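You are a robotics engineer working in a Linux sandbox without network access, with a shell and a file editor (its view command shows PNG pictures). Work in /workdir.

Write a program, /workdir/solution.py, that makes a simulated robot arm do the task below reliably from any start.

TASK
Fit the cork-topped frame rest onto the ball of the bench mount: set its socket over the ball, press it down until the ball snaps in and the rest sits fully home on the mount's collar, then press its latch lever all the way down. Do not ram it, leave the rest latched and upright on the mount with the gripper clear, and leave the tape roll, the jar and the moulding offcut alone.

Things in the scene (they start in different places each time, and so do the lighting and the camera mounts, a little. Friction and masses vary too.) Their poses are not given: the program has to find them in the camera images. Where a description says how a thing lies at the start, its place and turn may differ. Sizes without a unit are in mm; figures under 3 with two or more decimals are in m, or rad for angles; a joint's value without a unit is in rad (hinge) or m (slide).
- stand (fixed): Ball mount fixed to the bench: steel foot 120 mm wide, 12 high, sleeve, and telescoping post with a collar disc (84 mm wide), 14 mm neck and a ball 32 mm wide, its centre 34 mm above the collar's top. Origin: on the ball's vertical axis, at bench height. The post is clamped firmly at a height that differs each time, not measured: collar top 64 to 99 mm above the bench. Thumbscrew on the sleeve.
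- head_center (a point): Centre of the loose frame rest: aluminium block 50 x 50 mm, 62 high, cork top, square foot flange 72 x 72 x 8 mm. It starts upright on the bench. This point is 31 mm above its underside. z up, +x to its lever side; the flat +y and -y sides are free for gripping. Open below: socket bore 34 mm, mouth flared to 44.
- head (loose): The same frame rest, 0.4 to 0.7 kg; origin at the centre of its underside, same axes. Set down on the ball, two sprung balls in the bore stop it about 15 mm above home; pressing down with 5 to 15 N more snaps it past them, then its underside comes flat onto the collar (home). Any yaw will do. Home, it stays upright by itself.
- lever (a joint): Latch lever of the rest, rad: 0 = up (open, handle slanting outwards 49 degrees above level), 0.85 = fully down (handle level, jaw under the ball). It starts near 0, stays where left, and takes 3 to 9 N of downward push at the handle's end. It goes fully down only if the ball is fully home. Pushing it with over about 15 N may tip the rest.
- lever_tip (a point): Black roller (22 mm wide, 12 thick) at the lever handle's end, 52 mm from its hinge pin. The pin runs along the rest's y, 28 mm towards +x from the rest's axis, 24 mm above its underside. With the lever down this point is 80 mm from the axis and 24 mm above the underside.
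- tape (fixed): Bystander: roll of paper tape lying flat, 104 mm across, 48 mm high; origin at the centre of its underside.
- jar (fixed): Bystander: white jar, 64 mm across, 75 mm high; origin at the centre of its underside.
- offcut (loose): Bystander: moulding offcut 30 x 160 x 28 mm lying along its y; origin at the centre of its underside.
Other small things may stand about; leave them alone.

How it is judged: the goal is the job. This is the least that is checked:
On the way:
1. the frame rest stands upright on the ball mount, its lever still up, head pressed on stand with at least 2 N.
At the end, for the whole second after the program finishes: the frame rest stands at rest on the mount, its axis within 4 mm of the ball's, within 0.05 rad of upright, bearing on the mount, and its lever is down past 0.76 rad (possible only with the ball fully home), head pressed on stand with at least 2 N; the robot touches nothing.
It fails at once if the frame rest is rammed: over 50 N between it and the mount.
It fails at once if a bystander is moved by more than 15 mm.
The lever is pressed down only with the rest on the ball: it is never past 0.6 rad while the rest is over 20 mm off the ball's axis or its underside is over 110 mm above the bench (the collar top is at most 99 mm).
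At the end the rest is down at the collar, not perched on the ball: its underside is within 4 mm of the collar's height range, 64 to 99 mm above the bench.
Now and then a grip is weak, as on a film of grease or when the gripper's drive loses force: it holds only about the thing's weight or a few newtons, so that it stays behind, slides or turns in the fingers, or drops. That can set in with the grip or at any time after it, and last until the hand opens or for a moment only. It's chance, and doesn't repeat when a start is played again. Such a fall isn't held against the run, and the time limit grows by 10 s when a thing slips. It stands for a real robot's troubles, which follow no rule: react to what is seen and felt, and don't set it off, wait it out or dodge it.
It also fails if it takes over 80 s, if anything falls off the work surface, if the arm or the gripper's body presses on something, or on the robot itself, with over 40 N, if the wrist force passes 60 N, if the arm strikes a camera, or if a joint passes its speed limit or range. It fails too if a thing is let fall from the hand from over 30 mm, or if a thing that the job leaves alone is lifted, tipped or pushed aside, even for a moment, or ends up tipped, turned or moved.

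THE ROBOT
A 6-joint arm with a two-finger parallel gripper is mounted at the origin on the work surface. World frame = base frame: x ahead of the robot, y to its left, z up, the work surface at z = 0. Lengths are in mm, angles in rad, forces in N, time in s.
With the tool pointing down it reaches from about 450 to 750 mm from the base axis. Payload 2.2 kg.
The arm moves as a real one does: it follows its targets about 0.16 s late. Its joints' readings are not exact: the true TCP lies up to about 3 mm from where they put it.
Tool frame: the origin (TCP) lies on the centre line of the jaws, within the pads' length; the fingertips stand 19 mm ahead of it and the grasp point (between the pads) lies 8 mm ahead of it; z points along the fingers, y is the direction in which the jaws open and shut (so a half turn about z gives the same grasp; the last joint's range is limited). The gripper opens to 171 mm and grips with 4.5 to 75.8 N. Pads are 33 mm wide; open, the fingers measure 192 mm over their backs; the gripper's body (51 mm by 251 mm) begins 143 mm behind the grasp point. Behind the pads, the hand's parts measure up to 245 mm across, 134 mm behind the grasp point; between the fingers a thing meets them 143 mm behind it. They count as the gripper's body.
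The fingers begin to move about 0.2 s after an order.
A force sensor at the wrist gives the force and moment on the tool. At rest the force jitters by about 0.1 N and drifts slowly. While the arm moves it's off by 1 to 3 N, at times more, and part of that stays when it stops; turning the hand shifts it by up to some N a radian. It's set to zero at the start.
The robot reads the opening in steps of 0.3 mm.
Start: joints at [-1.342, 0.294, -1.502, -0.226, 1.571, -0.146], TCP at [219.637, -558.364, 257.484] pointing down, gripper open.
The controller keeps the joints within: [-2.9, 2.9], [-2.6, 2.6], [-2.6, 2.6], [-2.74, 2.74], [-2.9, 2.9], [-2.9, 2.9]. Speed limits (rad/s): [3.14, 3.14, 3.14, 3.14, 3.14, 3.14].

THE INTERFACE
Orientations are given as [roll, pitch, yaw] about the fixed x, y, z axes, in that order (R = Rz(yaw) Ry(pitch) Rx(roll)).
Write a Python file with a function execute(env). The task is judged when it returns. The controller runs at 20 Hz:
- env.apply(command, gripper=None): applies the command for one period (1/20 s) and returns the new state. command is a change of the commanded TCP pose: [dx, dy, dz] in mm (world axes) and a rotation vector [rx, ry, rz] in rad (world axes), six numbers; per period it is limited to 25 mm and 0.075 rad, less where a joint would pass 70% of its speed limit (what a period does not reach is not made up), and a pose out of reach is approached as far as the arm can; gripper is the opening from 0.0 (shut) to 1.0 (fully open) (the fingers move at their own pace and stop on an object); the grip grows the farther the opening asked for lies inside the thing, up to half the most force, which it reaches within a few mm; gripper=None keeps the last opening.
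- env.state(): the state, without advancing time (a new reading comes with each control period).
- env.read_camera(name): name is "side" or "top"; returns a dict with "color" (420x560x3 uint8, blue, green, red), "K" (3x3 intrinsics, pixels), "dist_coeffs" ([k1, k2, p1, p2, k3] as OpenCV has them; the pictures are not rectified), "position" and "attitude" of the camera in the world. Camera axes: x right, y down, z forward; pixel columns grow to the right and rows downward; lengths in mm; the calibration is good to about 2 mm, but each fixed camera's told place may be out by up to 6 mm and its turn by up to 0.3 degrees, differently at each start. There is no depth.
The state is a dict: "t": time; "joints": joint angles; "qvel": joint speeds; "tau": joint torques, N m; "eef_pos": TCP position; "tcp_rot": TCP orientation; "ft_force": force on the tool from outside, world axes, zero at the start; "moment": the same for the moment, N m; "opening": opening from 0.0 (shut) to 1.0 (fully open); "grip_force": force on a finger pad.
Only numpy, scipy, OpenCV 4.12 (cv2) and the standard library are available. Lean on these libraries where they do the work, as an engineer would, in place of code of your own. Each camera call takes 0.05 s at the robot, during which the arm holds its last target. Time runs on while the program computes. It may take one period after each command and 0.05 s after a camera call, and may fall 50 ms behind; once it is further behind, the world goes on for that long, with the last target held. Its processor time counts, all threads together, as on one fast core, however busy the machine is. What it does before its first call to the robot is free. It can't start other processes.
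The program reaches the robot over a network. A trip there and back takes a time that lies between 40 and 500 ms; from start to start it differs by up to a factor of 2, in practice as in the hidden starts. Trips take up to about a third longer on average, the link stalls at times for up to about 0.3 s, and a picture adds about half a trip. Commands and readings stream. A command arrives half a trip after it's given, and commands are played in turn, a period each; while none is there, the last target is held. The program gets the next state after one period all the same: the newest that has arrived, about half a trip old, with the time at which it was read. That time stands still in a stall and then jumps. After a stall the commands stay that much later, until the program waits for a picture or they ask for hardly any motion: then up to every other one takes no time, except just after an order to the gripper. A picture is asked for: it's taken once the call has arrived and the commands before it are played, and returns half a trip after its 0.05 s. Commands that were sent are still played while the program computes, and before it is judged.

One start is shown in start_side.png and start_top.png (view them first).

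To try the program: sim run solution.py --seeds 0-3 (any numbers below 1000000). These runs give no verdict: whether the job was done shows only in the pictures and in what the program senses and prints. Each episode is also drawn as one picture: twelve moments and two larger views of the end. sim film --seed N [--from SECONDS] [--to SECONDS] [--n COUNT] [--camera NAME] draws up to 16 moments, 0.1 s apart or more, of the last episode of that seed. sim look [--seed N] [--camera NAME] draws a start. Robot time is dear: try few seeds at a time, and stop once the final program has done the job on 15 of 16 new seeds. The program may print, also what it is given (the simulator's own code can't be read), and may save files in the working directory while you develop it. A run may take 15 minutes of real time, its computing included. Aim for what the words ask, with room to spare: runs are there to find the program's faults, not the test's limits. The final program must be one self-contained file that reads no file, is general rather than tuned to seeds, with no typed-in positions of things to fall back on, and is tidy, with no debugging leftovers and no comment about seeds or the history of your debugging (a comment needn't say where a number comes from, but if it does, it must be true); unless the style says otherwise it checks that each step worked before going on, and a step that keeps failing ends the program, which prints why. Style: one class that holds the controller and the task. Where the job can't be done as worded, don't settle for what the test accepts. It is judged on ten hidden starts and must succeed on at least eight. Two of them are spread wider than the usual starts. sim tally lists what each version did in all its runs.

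View /workdir/start_side.png

View /workdir/start_top.png

```bash
cd /workdir; ls -la; sim --help; nproc; python3 -c "import cv2,scipy,numpy;print(cv2.__version__,scipy.__version__,numpy.__version__)"
```

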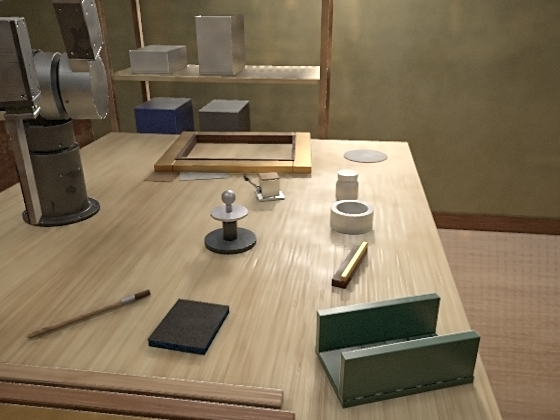

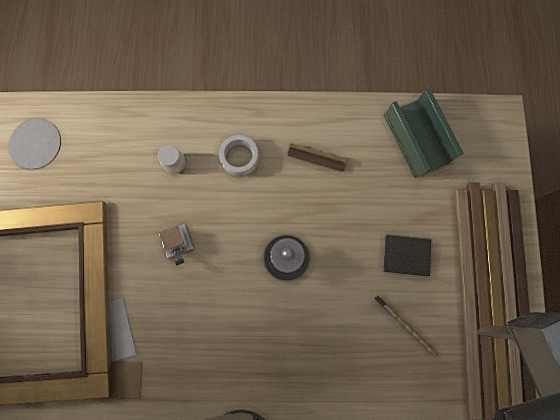

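```text
total 628
drwxr-xr-x  3 agent agent   4096 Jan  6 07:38 .
drwxr-xr-x 23 root  root    4096 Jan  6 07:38 ..
drwxr-xr-x  2 agent agent   4096 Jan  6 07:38 pics
-rw-r--r--  1 agent agent 310305 Jan  1  1970 start_side.png
-rw-r--r--  1 agent agent 317783 Jan  1  1970 start_top.png
usage: sim [-h] {run,look,film,tally} ...

positional arguments:
  {run,look,film,tally}

options:
  -h, --help            show this help message and exit
4
4.12.0 1.16.1 2.3.5
```

```bash
cd /workdir; for c in run look film tally; do sim $c --help; done; ls pics
cat > probe.py <<'E'
import numpy as np, pickle, time, os
def execute(env):
    s=env.state(); print(s)
    d={}
    for n in ("top","side"):
        d[n]=[env.read_camera(n) for _ in range(3)]
        print(n,{k:v for k,v in d[n][0].items() if k!='color'}, env.state()['t'])
    os.makedirs('data',exist_ok=True)
    pickle.dump(d,open('data/p%d.pkl'%len(os.listdir('data')),'wb'))
E
sim run probe.py --seeds 0-0; ls . data pics
```

```text
usage: sim run [-h] [--seeds SEEDS] [--film] program

positional arguments:
  program

options:
  -h, --help     show this help message and exit
  --seeds SEEDS
  --film
usage: sim look [-h] [--seed SEED] [--camera CAMERA]

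options:
  -h, --help       show this help message and exit
  --seed SEED
  --camera CAMERA
usage: sim film [-h] [--seed SEED] [--from START] [--to STOP] [--n N]
                [--camera CAMERA]

options:
  -h, --help       show this help message and exit
  --seed SEED
  --from START
  --to STOP
  --n N
  --camera CAMERA
usage: sim tally [-h] [program]

positional arguments:
  program

options:
  -h, --help  show this help message and exit
seed 0: ran (2.61 s)
  peaks (forces smoothed over 0.04 s; joint_speed as a share of its limit): {'wrist_N': 0.11, 'joint_speed': 0.0}
  printed:
    {'t': 0.0, 'joints': array([-1.34238243,  0.29433784, -1.51244613, -0.2202963 ,  1.57088459,
           -0.14630391]), 'qvel': array([-0.00148966, -0.00061197, -0.00145526, -0.00137159, -0.00372935,
            0.00028938]), 'tau': array([ 1.74600352e-02, -4.62983232e+01,  2.78993655e+01, -6.28738755e+00,
           -4.26812646e-02,  6.85145157e-03]), 'eef_pos': array([ 218.39964951, -553.14731806,  251.18073717]), 'tcp_rot': array([-3.13921763,  0.01551083, -1.19606079]), 'ft_force': array([0., 0., 0.]), 'moment': array([-3.84907940e-05, -5.41577768e-04,  3.27606024e-04]), 'grip_force': 0.0, 'opening': 0.9994458056236146}
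    top {'K': array([[446.48936284,   0.        , 273.03857448],
           [  0.        , 446.48936284, 210.04847511],
           [  0.        ,   0.        ,   1.        ]]), 'dist_coeffs': array([-0.06201152,  0.        ,  0.        ,  0.        ,  0.        ]), 'position': array([ 348.96994278,  -67.79828889, 1183.36433857]), 'attitude': array([-2.92693752e+00,  2.26770495e-03, -1.59591345e+00])} 0.5917
    side {'K': array([[494.03125114,   0.        , 274.99419016],
           [  0.        , 494.03125114, 212.49447829],
           [  0.        ,   0.        ,   1.        ]]), 'dist_coeffs': array([0.05638313, 0.        , 0.        , 0.        , 0.        ]), 'position': array([  742.7160071 , -1109.27481979,   509.66623961]), 'attitude': array([-1.96839742, -0.00961257,  0.14552051])} 1.25
1 run
.:
data
pics
probe.py
start_side.png
start_top.png

data:
p0.pkl

pics:
```

```bash
cd /workdir; sim look --seed 1; sim look --seed 2 --camera top; ls -la pics; sim tally
cat > v.py <<'E'
import pickle,cv2,numpy as np
d=pickle.load(open('data/p0.pkl','rb'))
t=d['top'][0]['color'];s=d['side'][0]['color']
print(np.std(t.astype(float)-d['top'][1]['color']))
cv2.imwrite('/tmp/a.png',np.vstack([cv2.resize(t[190:310,130:330],None,fx=6,fy=6,interpolation=cv2.INTER_CUBIC),cv2.resize(s[150:270,150:350],None,fx=6,fy=6,interpolation=cv2.INTER_CUBIC)]))
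E
python3 v.py
```

View /tmp/a.png

```text
picture: /workdir/pics/look_1.png
picture: /workdir/pics/look_2.png
total 632
drwxr-xr-x 2 agent agent   4096 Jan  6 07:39 .
drwxr-xr-x 4 agent agent   4096 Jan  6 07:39 ..
-rw-r--r-- 1 agent agent 305247 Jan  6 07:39 look_1.png
-rw-r--r-- 1 agent agent 331217 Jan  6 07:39 look_2.png
version 1, probe.py: 1 runs, on seeds 0; peak wrist force 0 N, highest fall 0 mm, largest shift of a thing to be left alone 0 mm
The program as it stands hasn't run.
3.341888484616006
```

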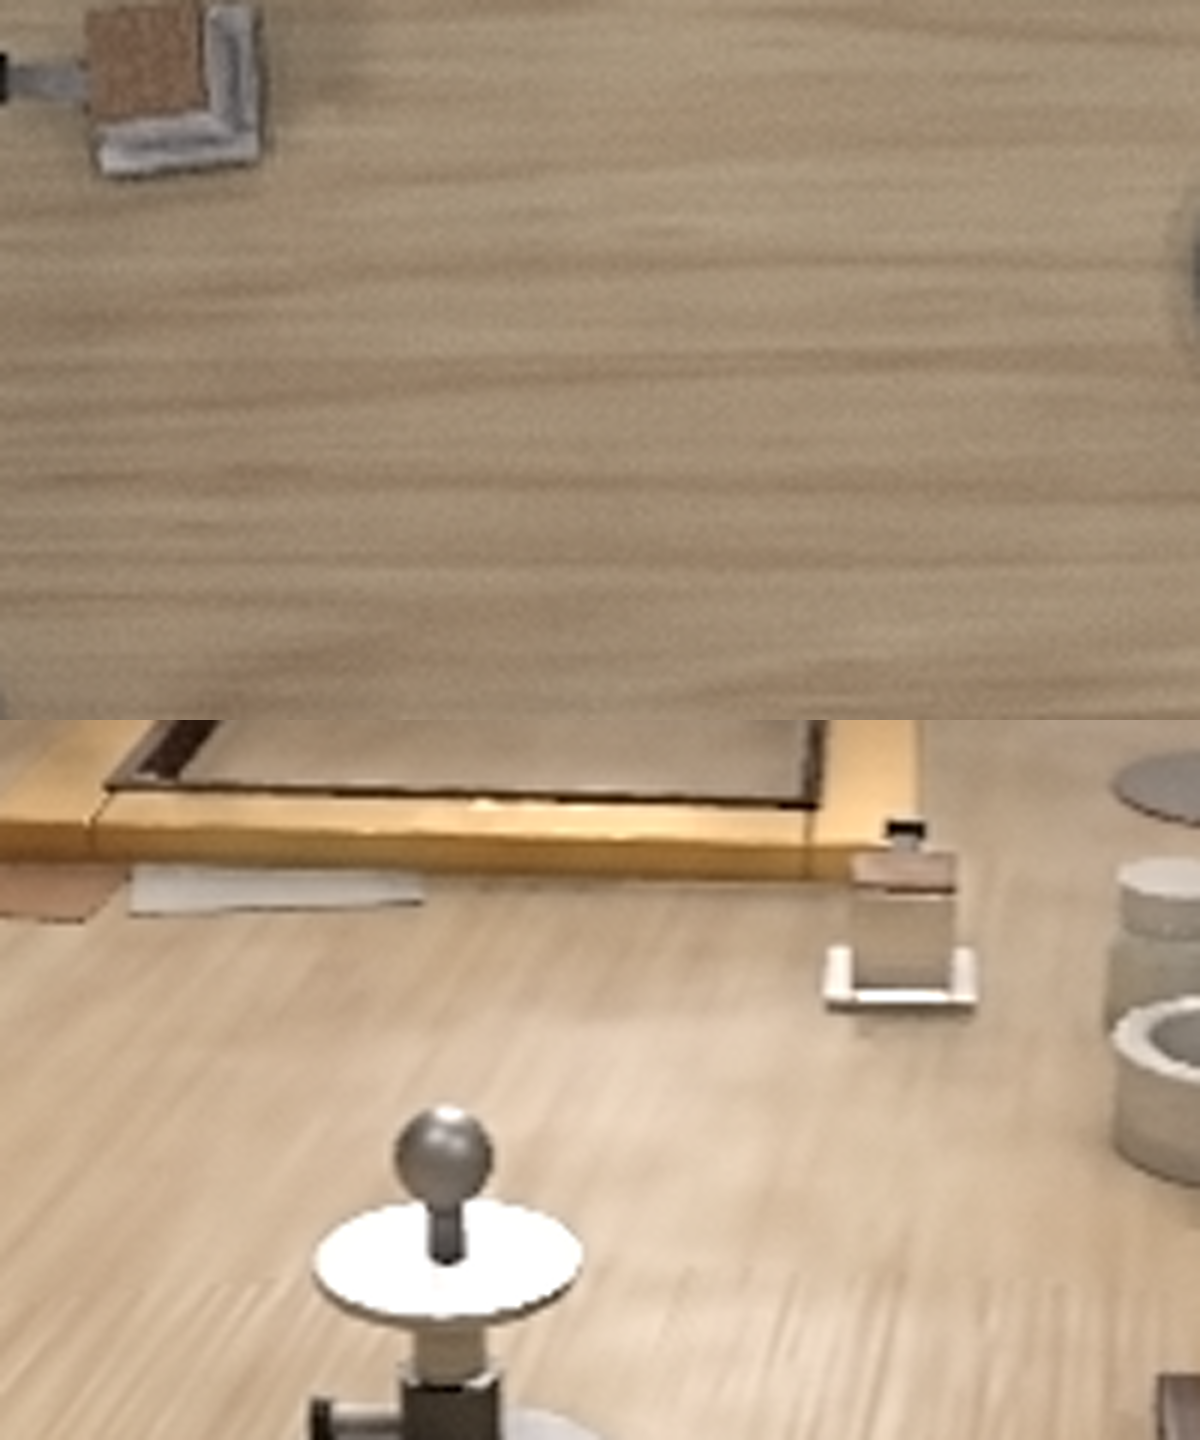

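```bash
cd /workdir; mkdir -p looks; for s in $(seq 0 11); do for c in top side; do sim look --seed $s --camera $c >/dev/null; cp pics/look_$s.png looks/${c}_$s.png; done; done
python3 -c "
import cv2,numpy as np
for c in ('top','side'):
    im=[cv2.imread(f'looks/{c}_{s}.png') for s in range(12)]
    print(im[0].shape)
    cv2.imwrite(f'/tmp/{c}.png',np.vstack([np.hstack(im[i*3:i*3+3]) for i in range(4)]))
"; sim tally
```

View /tmp/top.png

View /tmp/side.png

```text
version 1, probe.py: 1 runs, on seeds 0; peak wrist force 0 N, highest fall 0 mm, largest shift of a thing to be left alone 0 mm
The program as it stands hasn't run.
cp: cannot stat 'pics/look_0.png': No such file or directory
cp: cannot stat 'pics/look_0.png': No such file or directory
[ WARN:0@0.007] global loadsave.cpp:275 findDecoder imread_('looks/top_0.png'): can't open/read file: check file path/integrity
Traceback (most recent call last):
  File "<string>", line 5, in <module>
    print(im[0].shape)
          ^^^^^^^^^^^
AttributeError: 'NoneType' object has no attribute 'shape'
```

```text
The path /tmp/top.png does not exist. Please provide a valid path.
```

```text
The path /tmp/side.png does not exist. Please provide a valid path.
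```

```bash
cd /workdir; ls pics looks; sim look --seed 0 --camera top; md5sum looks/* | head -30
```

```text
looks:
side_1.png
side_10.png
side_11.png
side_2.png
side_3.png
side_4.png
side_5.png
side_6.png
side_7.png
side_8.png
side_9.png
top_1.png
top_10.png
top_11.png
top_2.png
top_3.png
top_4.png
top_5.png
top_6.png
top_7.png
top_8.png
top_9.png

pics:
look_1.png
look_10.png
look_11.png
look_12.png
look_13.png
look_14.png
look_15.png
look_16.png
look_17.png
look_18.png
look_19.png
look_2.png
look_20.png
look_21.png
look_22.png
look_23.png
look_24.png
look_25.png
look_26.png
look_3.png
look_4.png
look_5.png
look_6.png
look_7.png
look_8.png
look_9.png
picture: /workdir/pics/look_27.png
ce777f5d2915f5c70c02167eec4746b2  looks/side_1.png
ca40852ee7a45e5e87faf93779653189  looks/side_10.png
a0587ed06fcc27cb06c61ae5329243b6  looks/side_11.png
12dd3447a10a2228f9a4896cafb6c4b9  looks/side_2.png
bd306d21b22586bd80bda89424225e44  looks/side_3.png
b4733e070ce785744c58cfb49389bb09  looks/side_4.png
65fed7a9cf20b6c1b5130140e7431756  looks/side_5.png
ce777f5d2915f5c70c02167eec4746b2  looks/side_6.png
12dd3447a10a2228f9a4896cafb6c4b9  looks/side_7.png
da5cac8952a9c8283f7e2578698e04c4  looks/side_8.png
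974f5f414f84984cf17350d9ab1cb53f  looks/side_9.png
ce777f5d2915f5c70c02167eec4746b2  looks/top_1.png
ca40852ee7a45e5e87faf93779653189  looks/top_10.png
a0587ed06fcc27cb06c61ae5329243b6  looks/top_11.png
12dd3447a10a2228f9a4896cafb6c4b9  looks/top_2.png
bd306d21b22586bd80bda89424225e44  looks/top_3.png
b4733e070ce785744c58cfb49389bb09  looks/top_4.png
65fed7a9cf20b6c1b5130140e7431756  looks/top_5.png
ce777f5d2915f5c70c02167eec4746b2  looks/top_6.png
12dd3447a10a2228f9a4896cafb6c4b9  looks/top_7.png
da5cac8952a9c8283f7e2578698e04c4  looks/top_8.png
974f5f414f84984cf17350d9ab1cb53f  looks/top_9.png
```

```bash
cd /workdir; rm looks/*; for s in $(seq 0 11); do cp pics/look_$((3+2*s)).png looks/top_$s.png; cp pics/look_$((4+2*s)).png looks/side_$s.png; done
python3 -c "
import cv2,numpy as np
for c in ('top','side'):
    im=[cv2.imread(f'looks/{c}_{s}.png') for s in range(12)]
    print(im[0].shape)
    cv2.imwrite(f'/tmp/{c}.png',np.vstack([np.hstack(im[i*3:i*3+3]) for i in range(4)]))
"
```

View /tmp/top.png

View /tmp/side.png

```text
(420, 560, 3)
(420, 560, 3)
```

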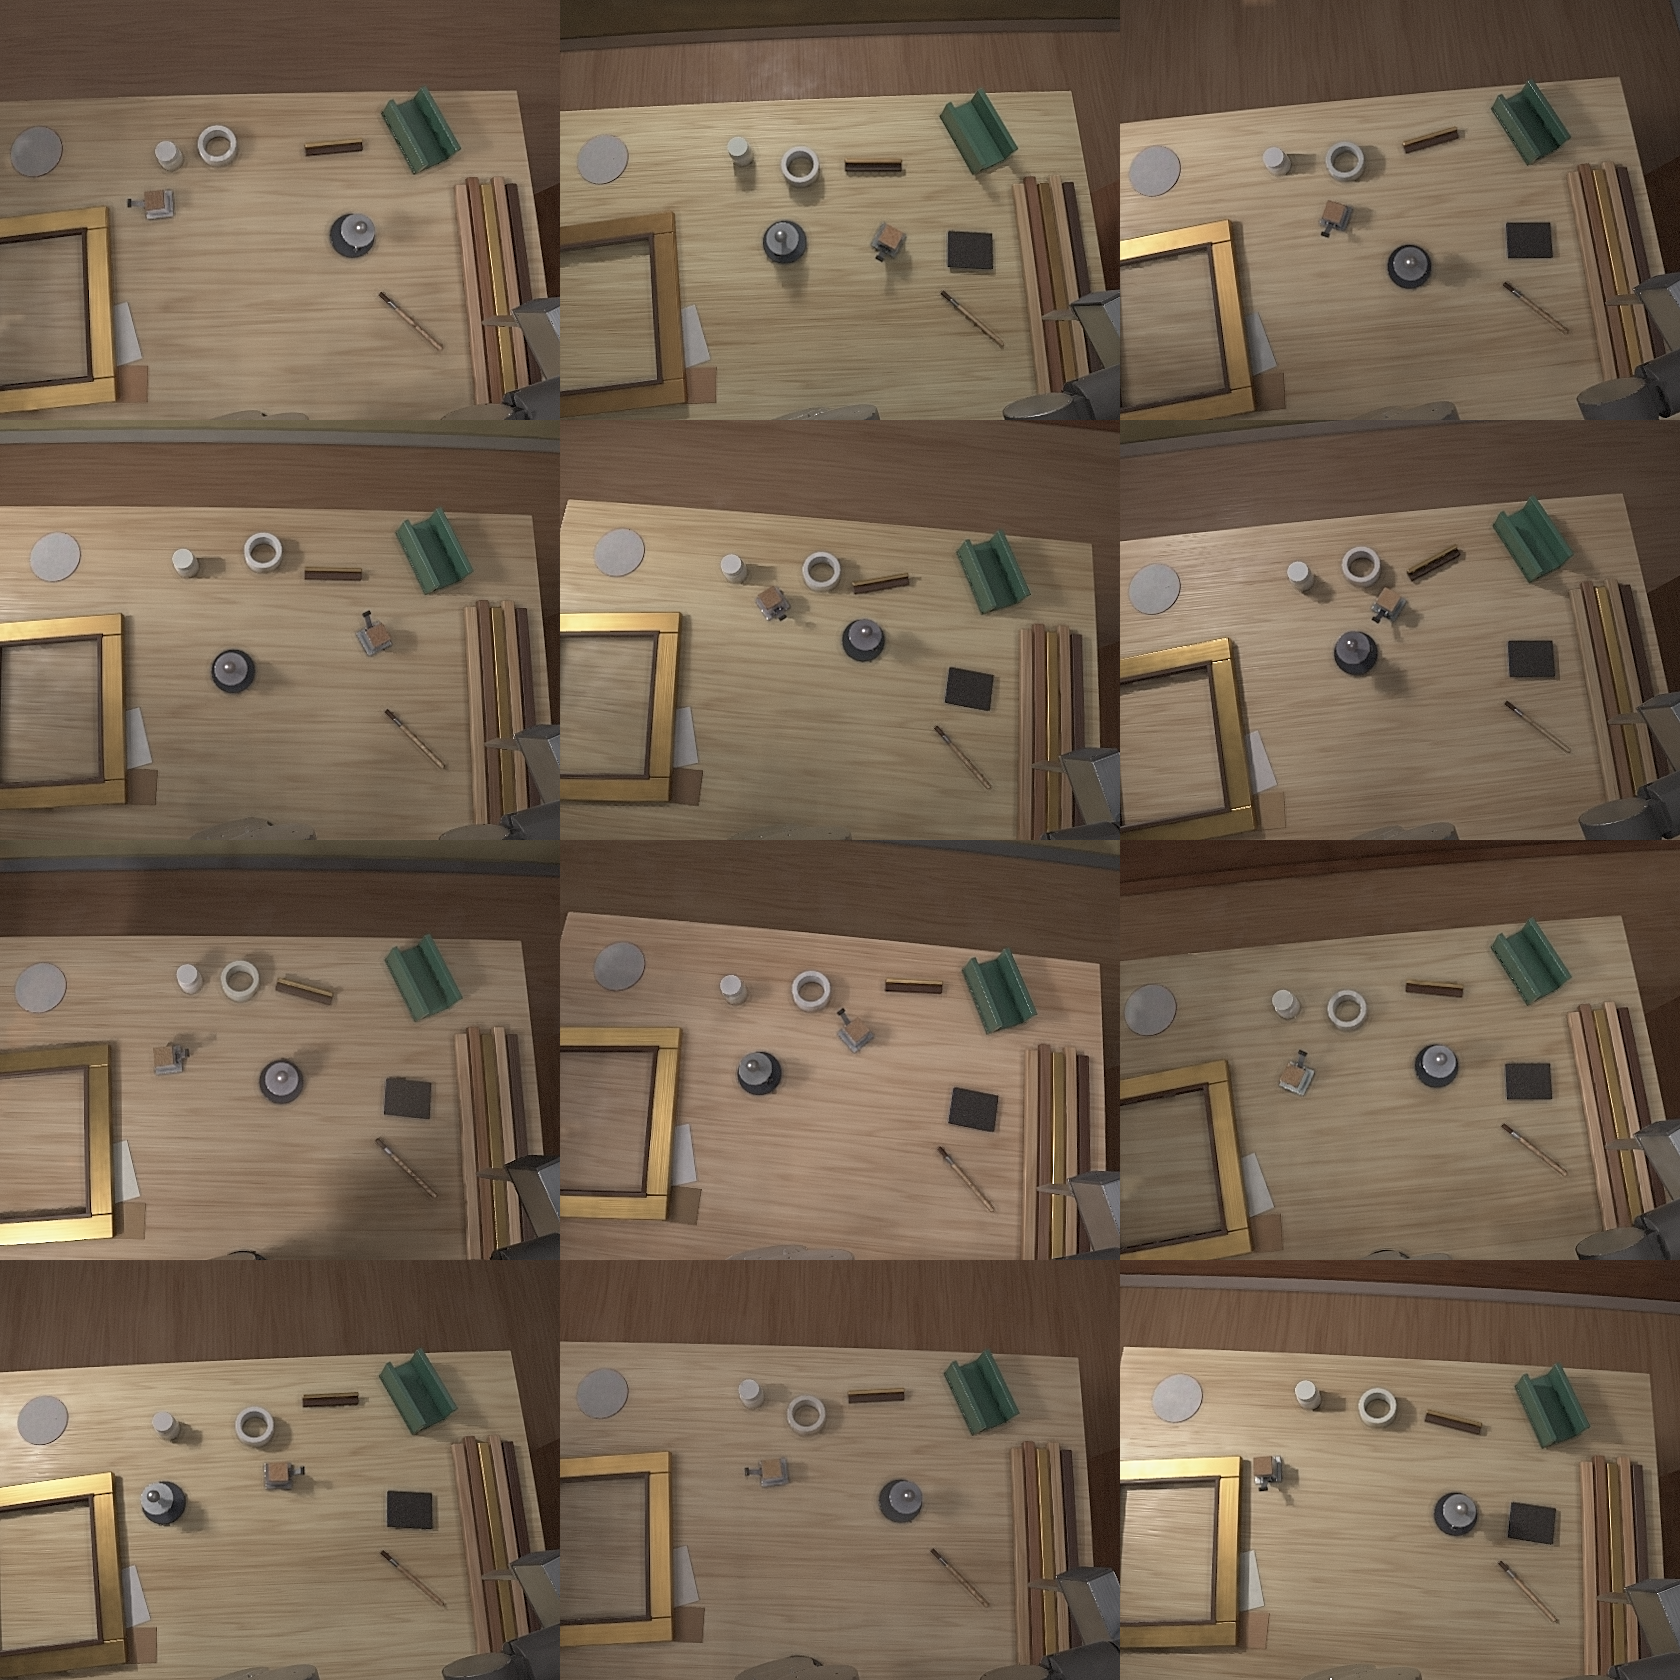

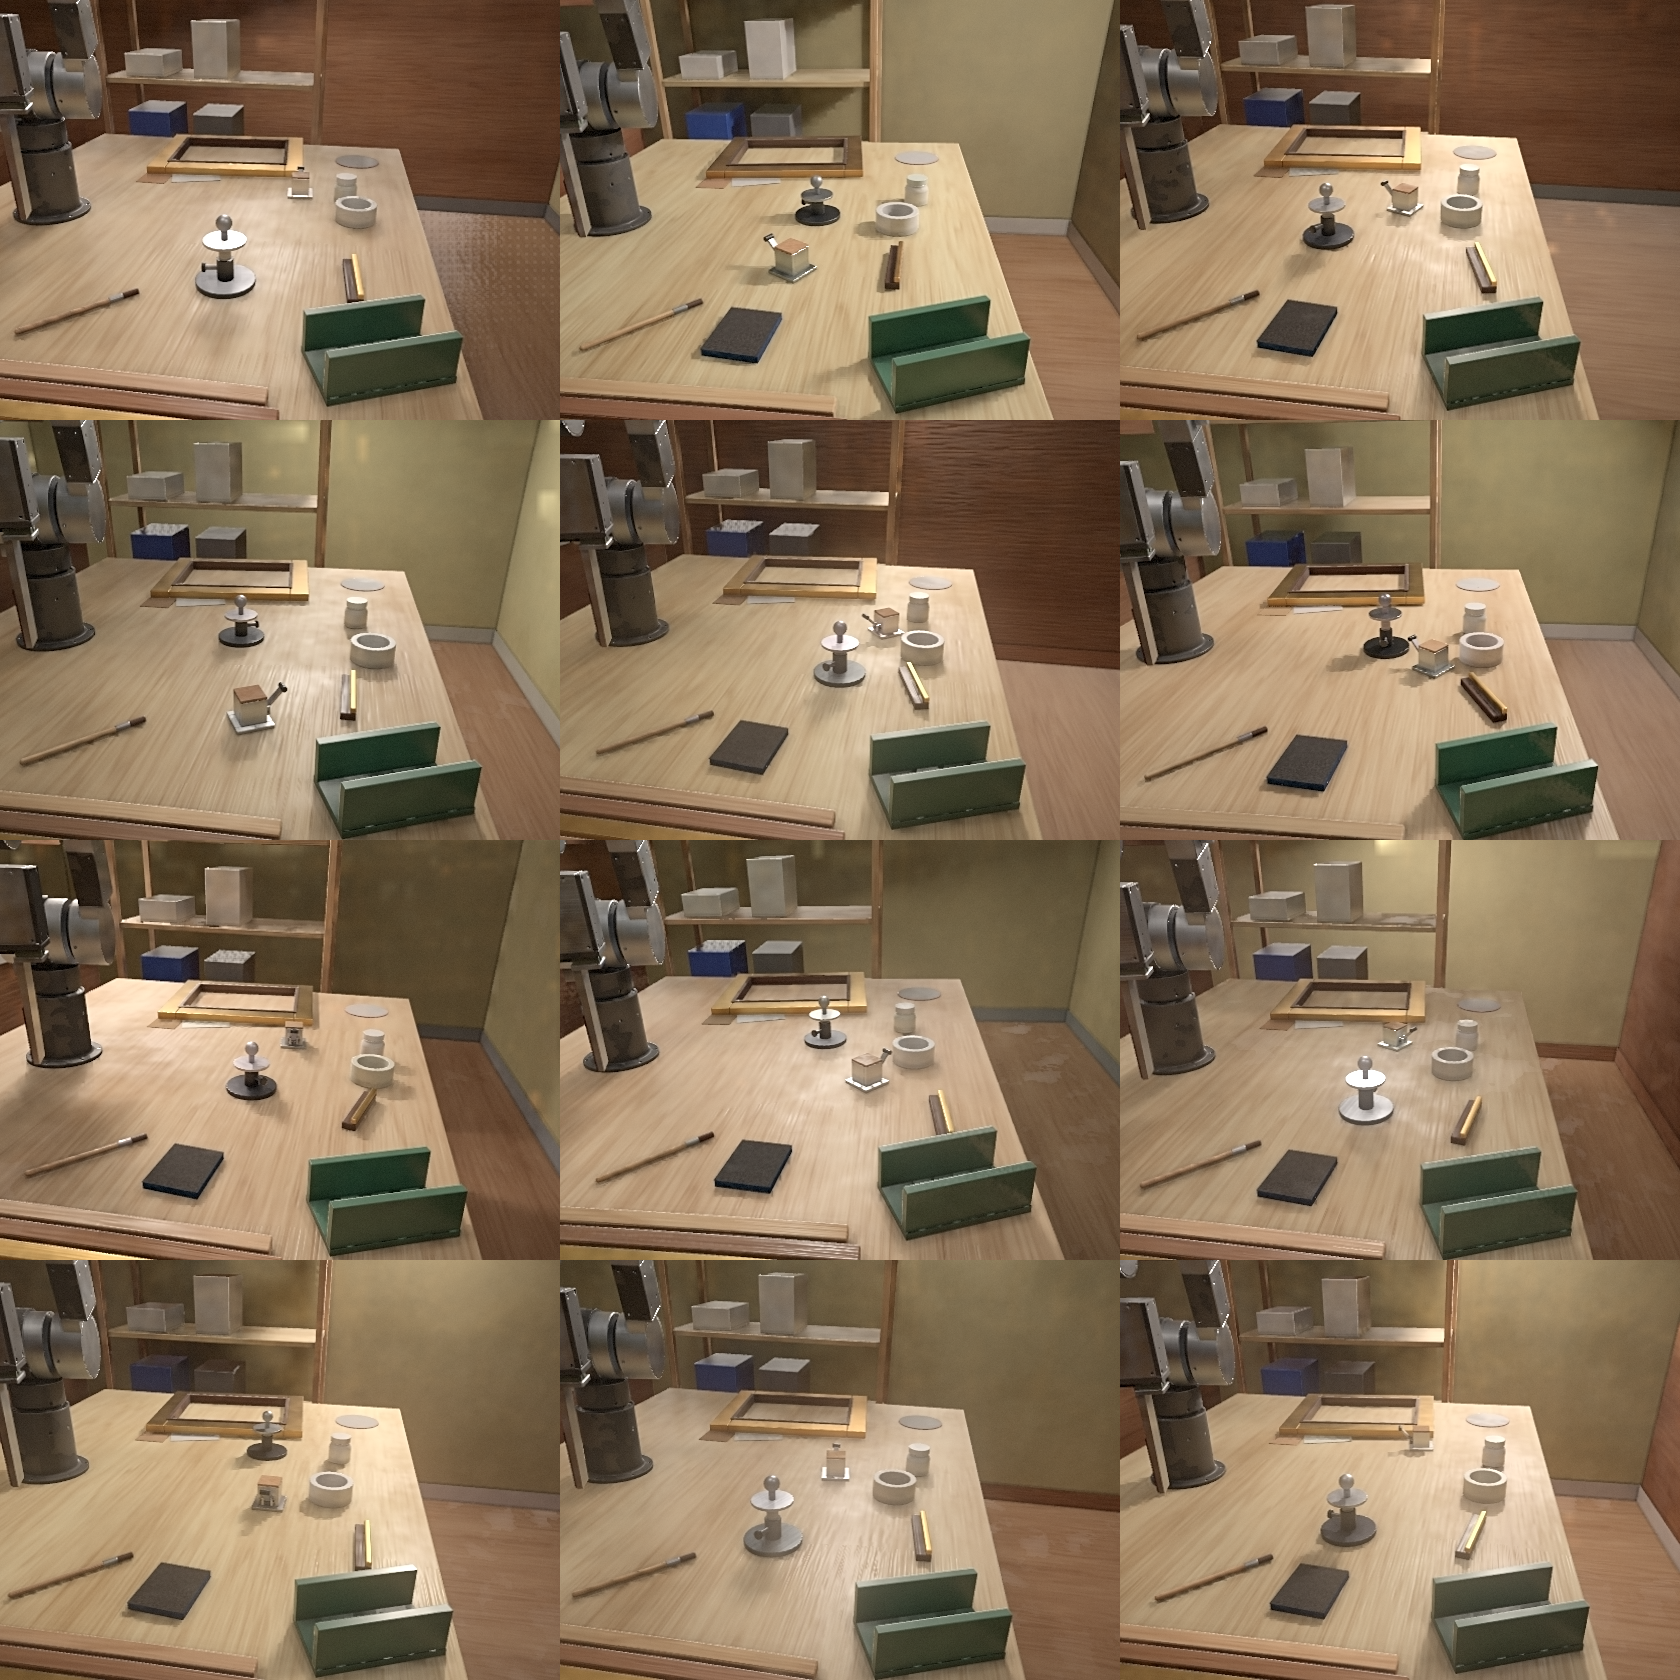

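```bash
cd /workdir; cat > probe.py <<'E'
import numpy as np, pickle, time, os
def execute(env):
    s=env.state()
    d={'s':s}
    for n in ("top","side"):
        d[n]=[env.read_camera(n)]
    print(s['eef_pos'].round(1), env.state()['t'])
    pickle.dump(d,open('data/q%d.pkl'%time.time_ns(),'wb'))
E
for s in $(seq 1 15); do sim run probe.py --seeds $s-$s | grep -v peaks | tr '\n' ' '; echo; mv data/q*.pkl data/p$s.pkl; done; ls data
```

```text
seed 1: ran (1.69 s)   printed:     [ 218.4 -553.1  251.2] 0.325 1 run 
seed 2: ran (1.76 s)   printed:     [ 218.4 -553.1  251.2] 0.4167 1 run 
seed 3: ran (1.82 s)   printed:     [ 218.4 -553.1  251.2] 0.4417 1 run 
seed 4: ran (1.77 s)   printed:     [ 218.4 -553.1  251.2] 0.4 1 run 
seed 5: ran (1.84 s)   printed:     [ 218.4 -553.1  251.2] 0.4917 1 run 
seed 6: ran (1.62 s)   printed:     [ 218.4 -553.1  251.2] 0.2833 1 run 
seed 7: ran (1.68 s)   printed:     [ 218.4 -553.1  251.2] 0.3417 1 run 
seed 8: ran (1.71 s)   printed:     [ 218.4 -553.1  251.2] 0.3583 1 run 
seed 9: ran (1.69 s)   printed:     [ 218.4 -553.1  251.2] 0.35 1 run 
seed 10: ran (1.74 s)   printed:     [ 218.4 -553.1  251.2] 0.3917 1 run 
seed 11: ran (1.66 s)   printed:     [ 218.4 -553.1  251.2] 0.3167 1 run 
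seed 12: ran (1.77 s)   printed:     [ 218.4 -553.1  251.2] 0.4083 1 run 
seed 13: ran (1.64 s)   printed:     [ 218.4 -553.1  251.2] 0.3 1 run 
seed 14: ran (1.68 s)   printed:     [ 218.4 -553.1  251.2] 0.3417 1 run 
seed 15: ran (1.71 s)   printed:     [ 218.4 -553.1  251.2] 0.35 1 run 
p0.pkl
p1.pkl
p10.pkl
p11.pkl
p12.pkl
p13.pkl
p14.pkl
p15.pkl
p2.pkl
p3.pkl
p4.pkl
p5.pkl
p6.pkl
p7.pkl
p8.pkl
p9.pkl
```

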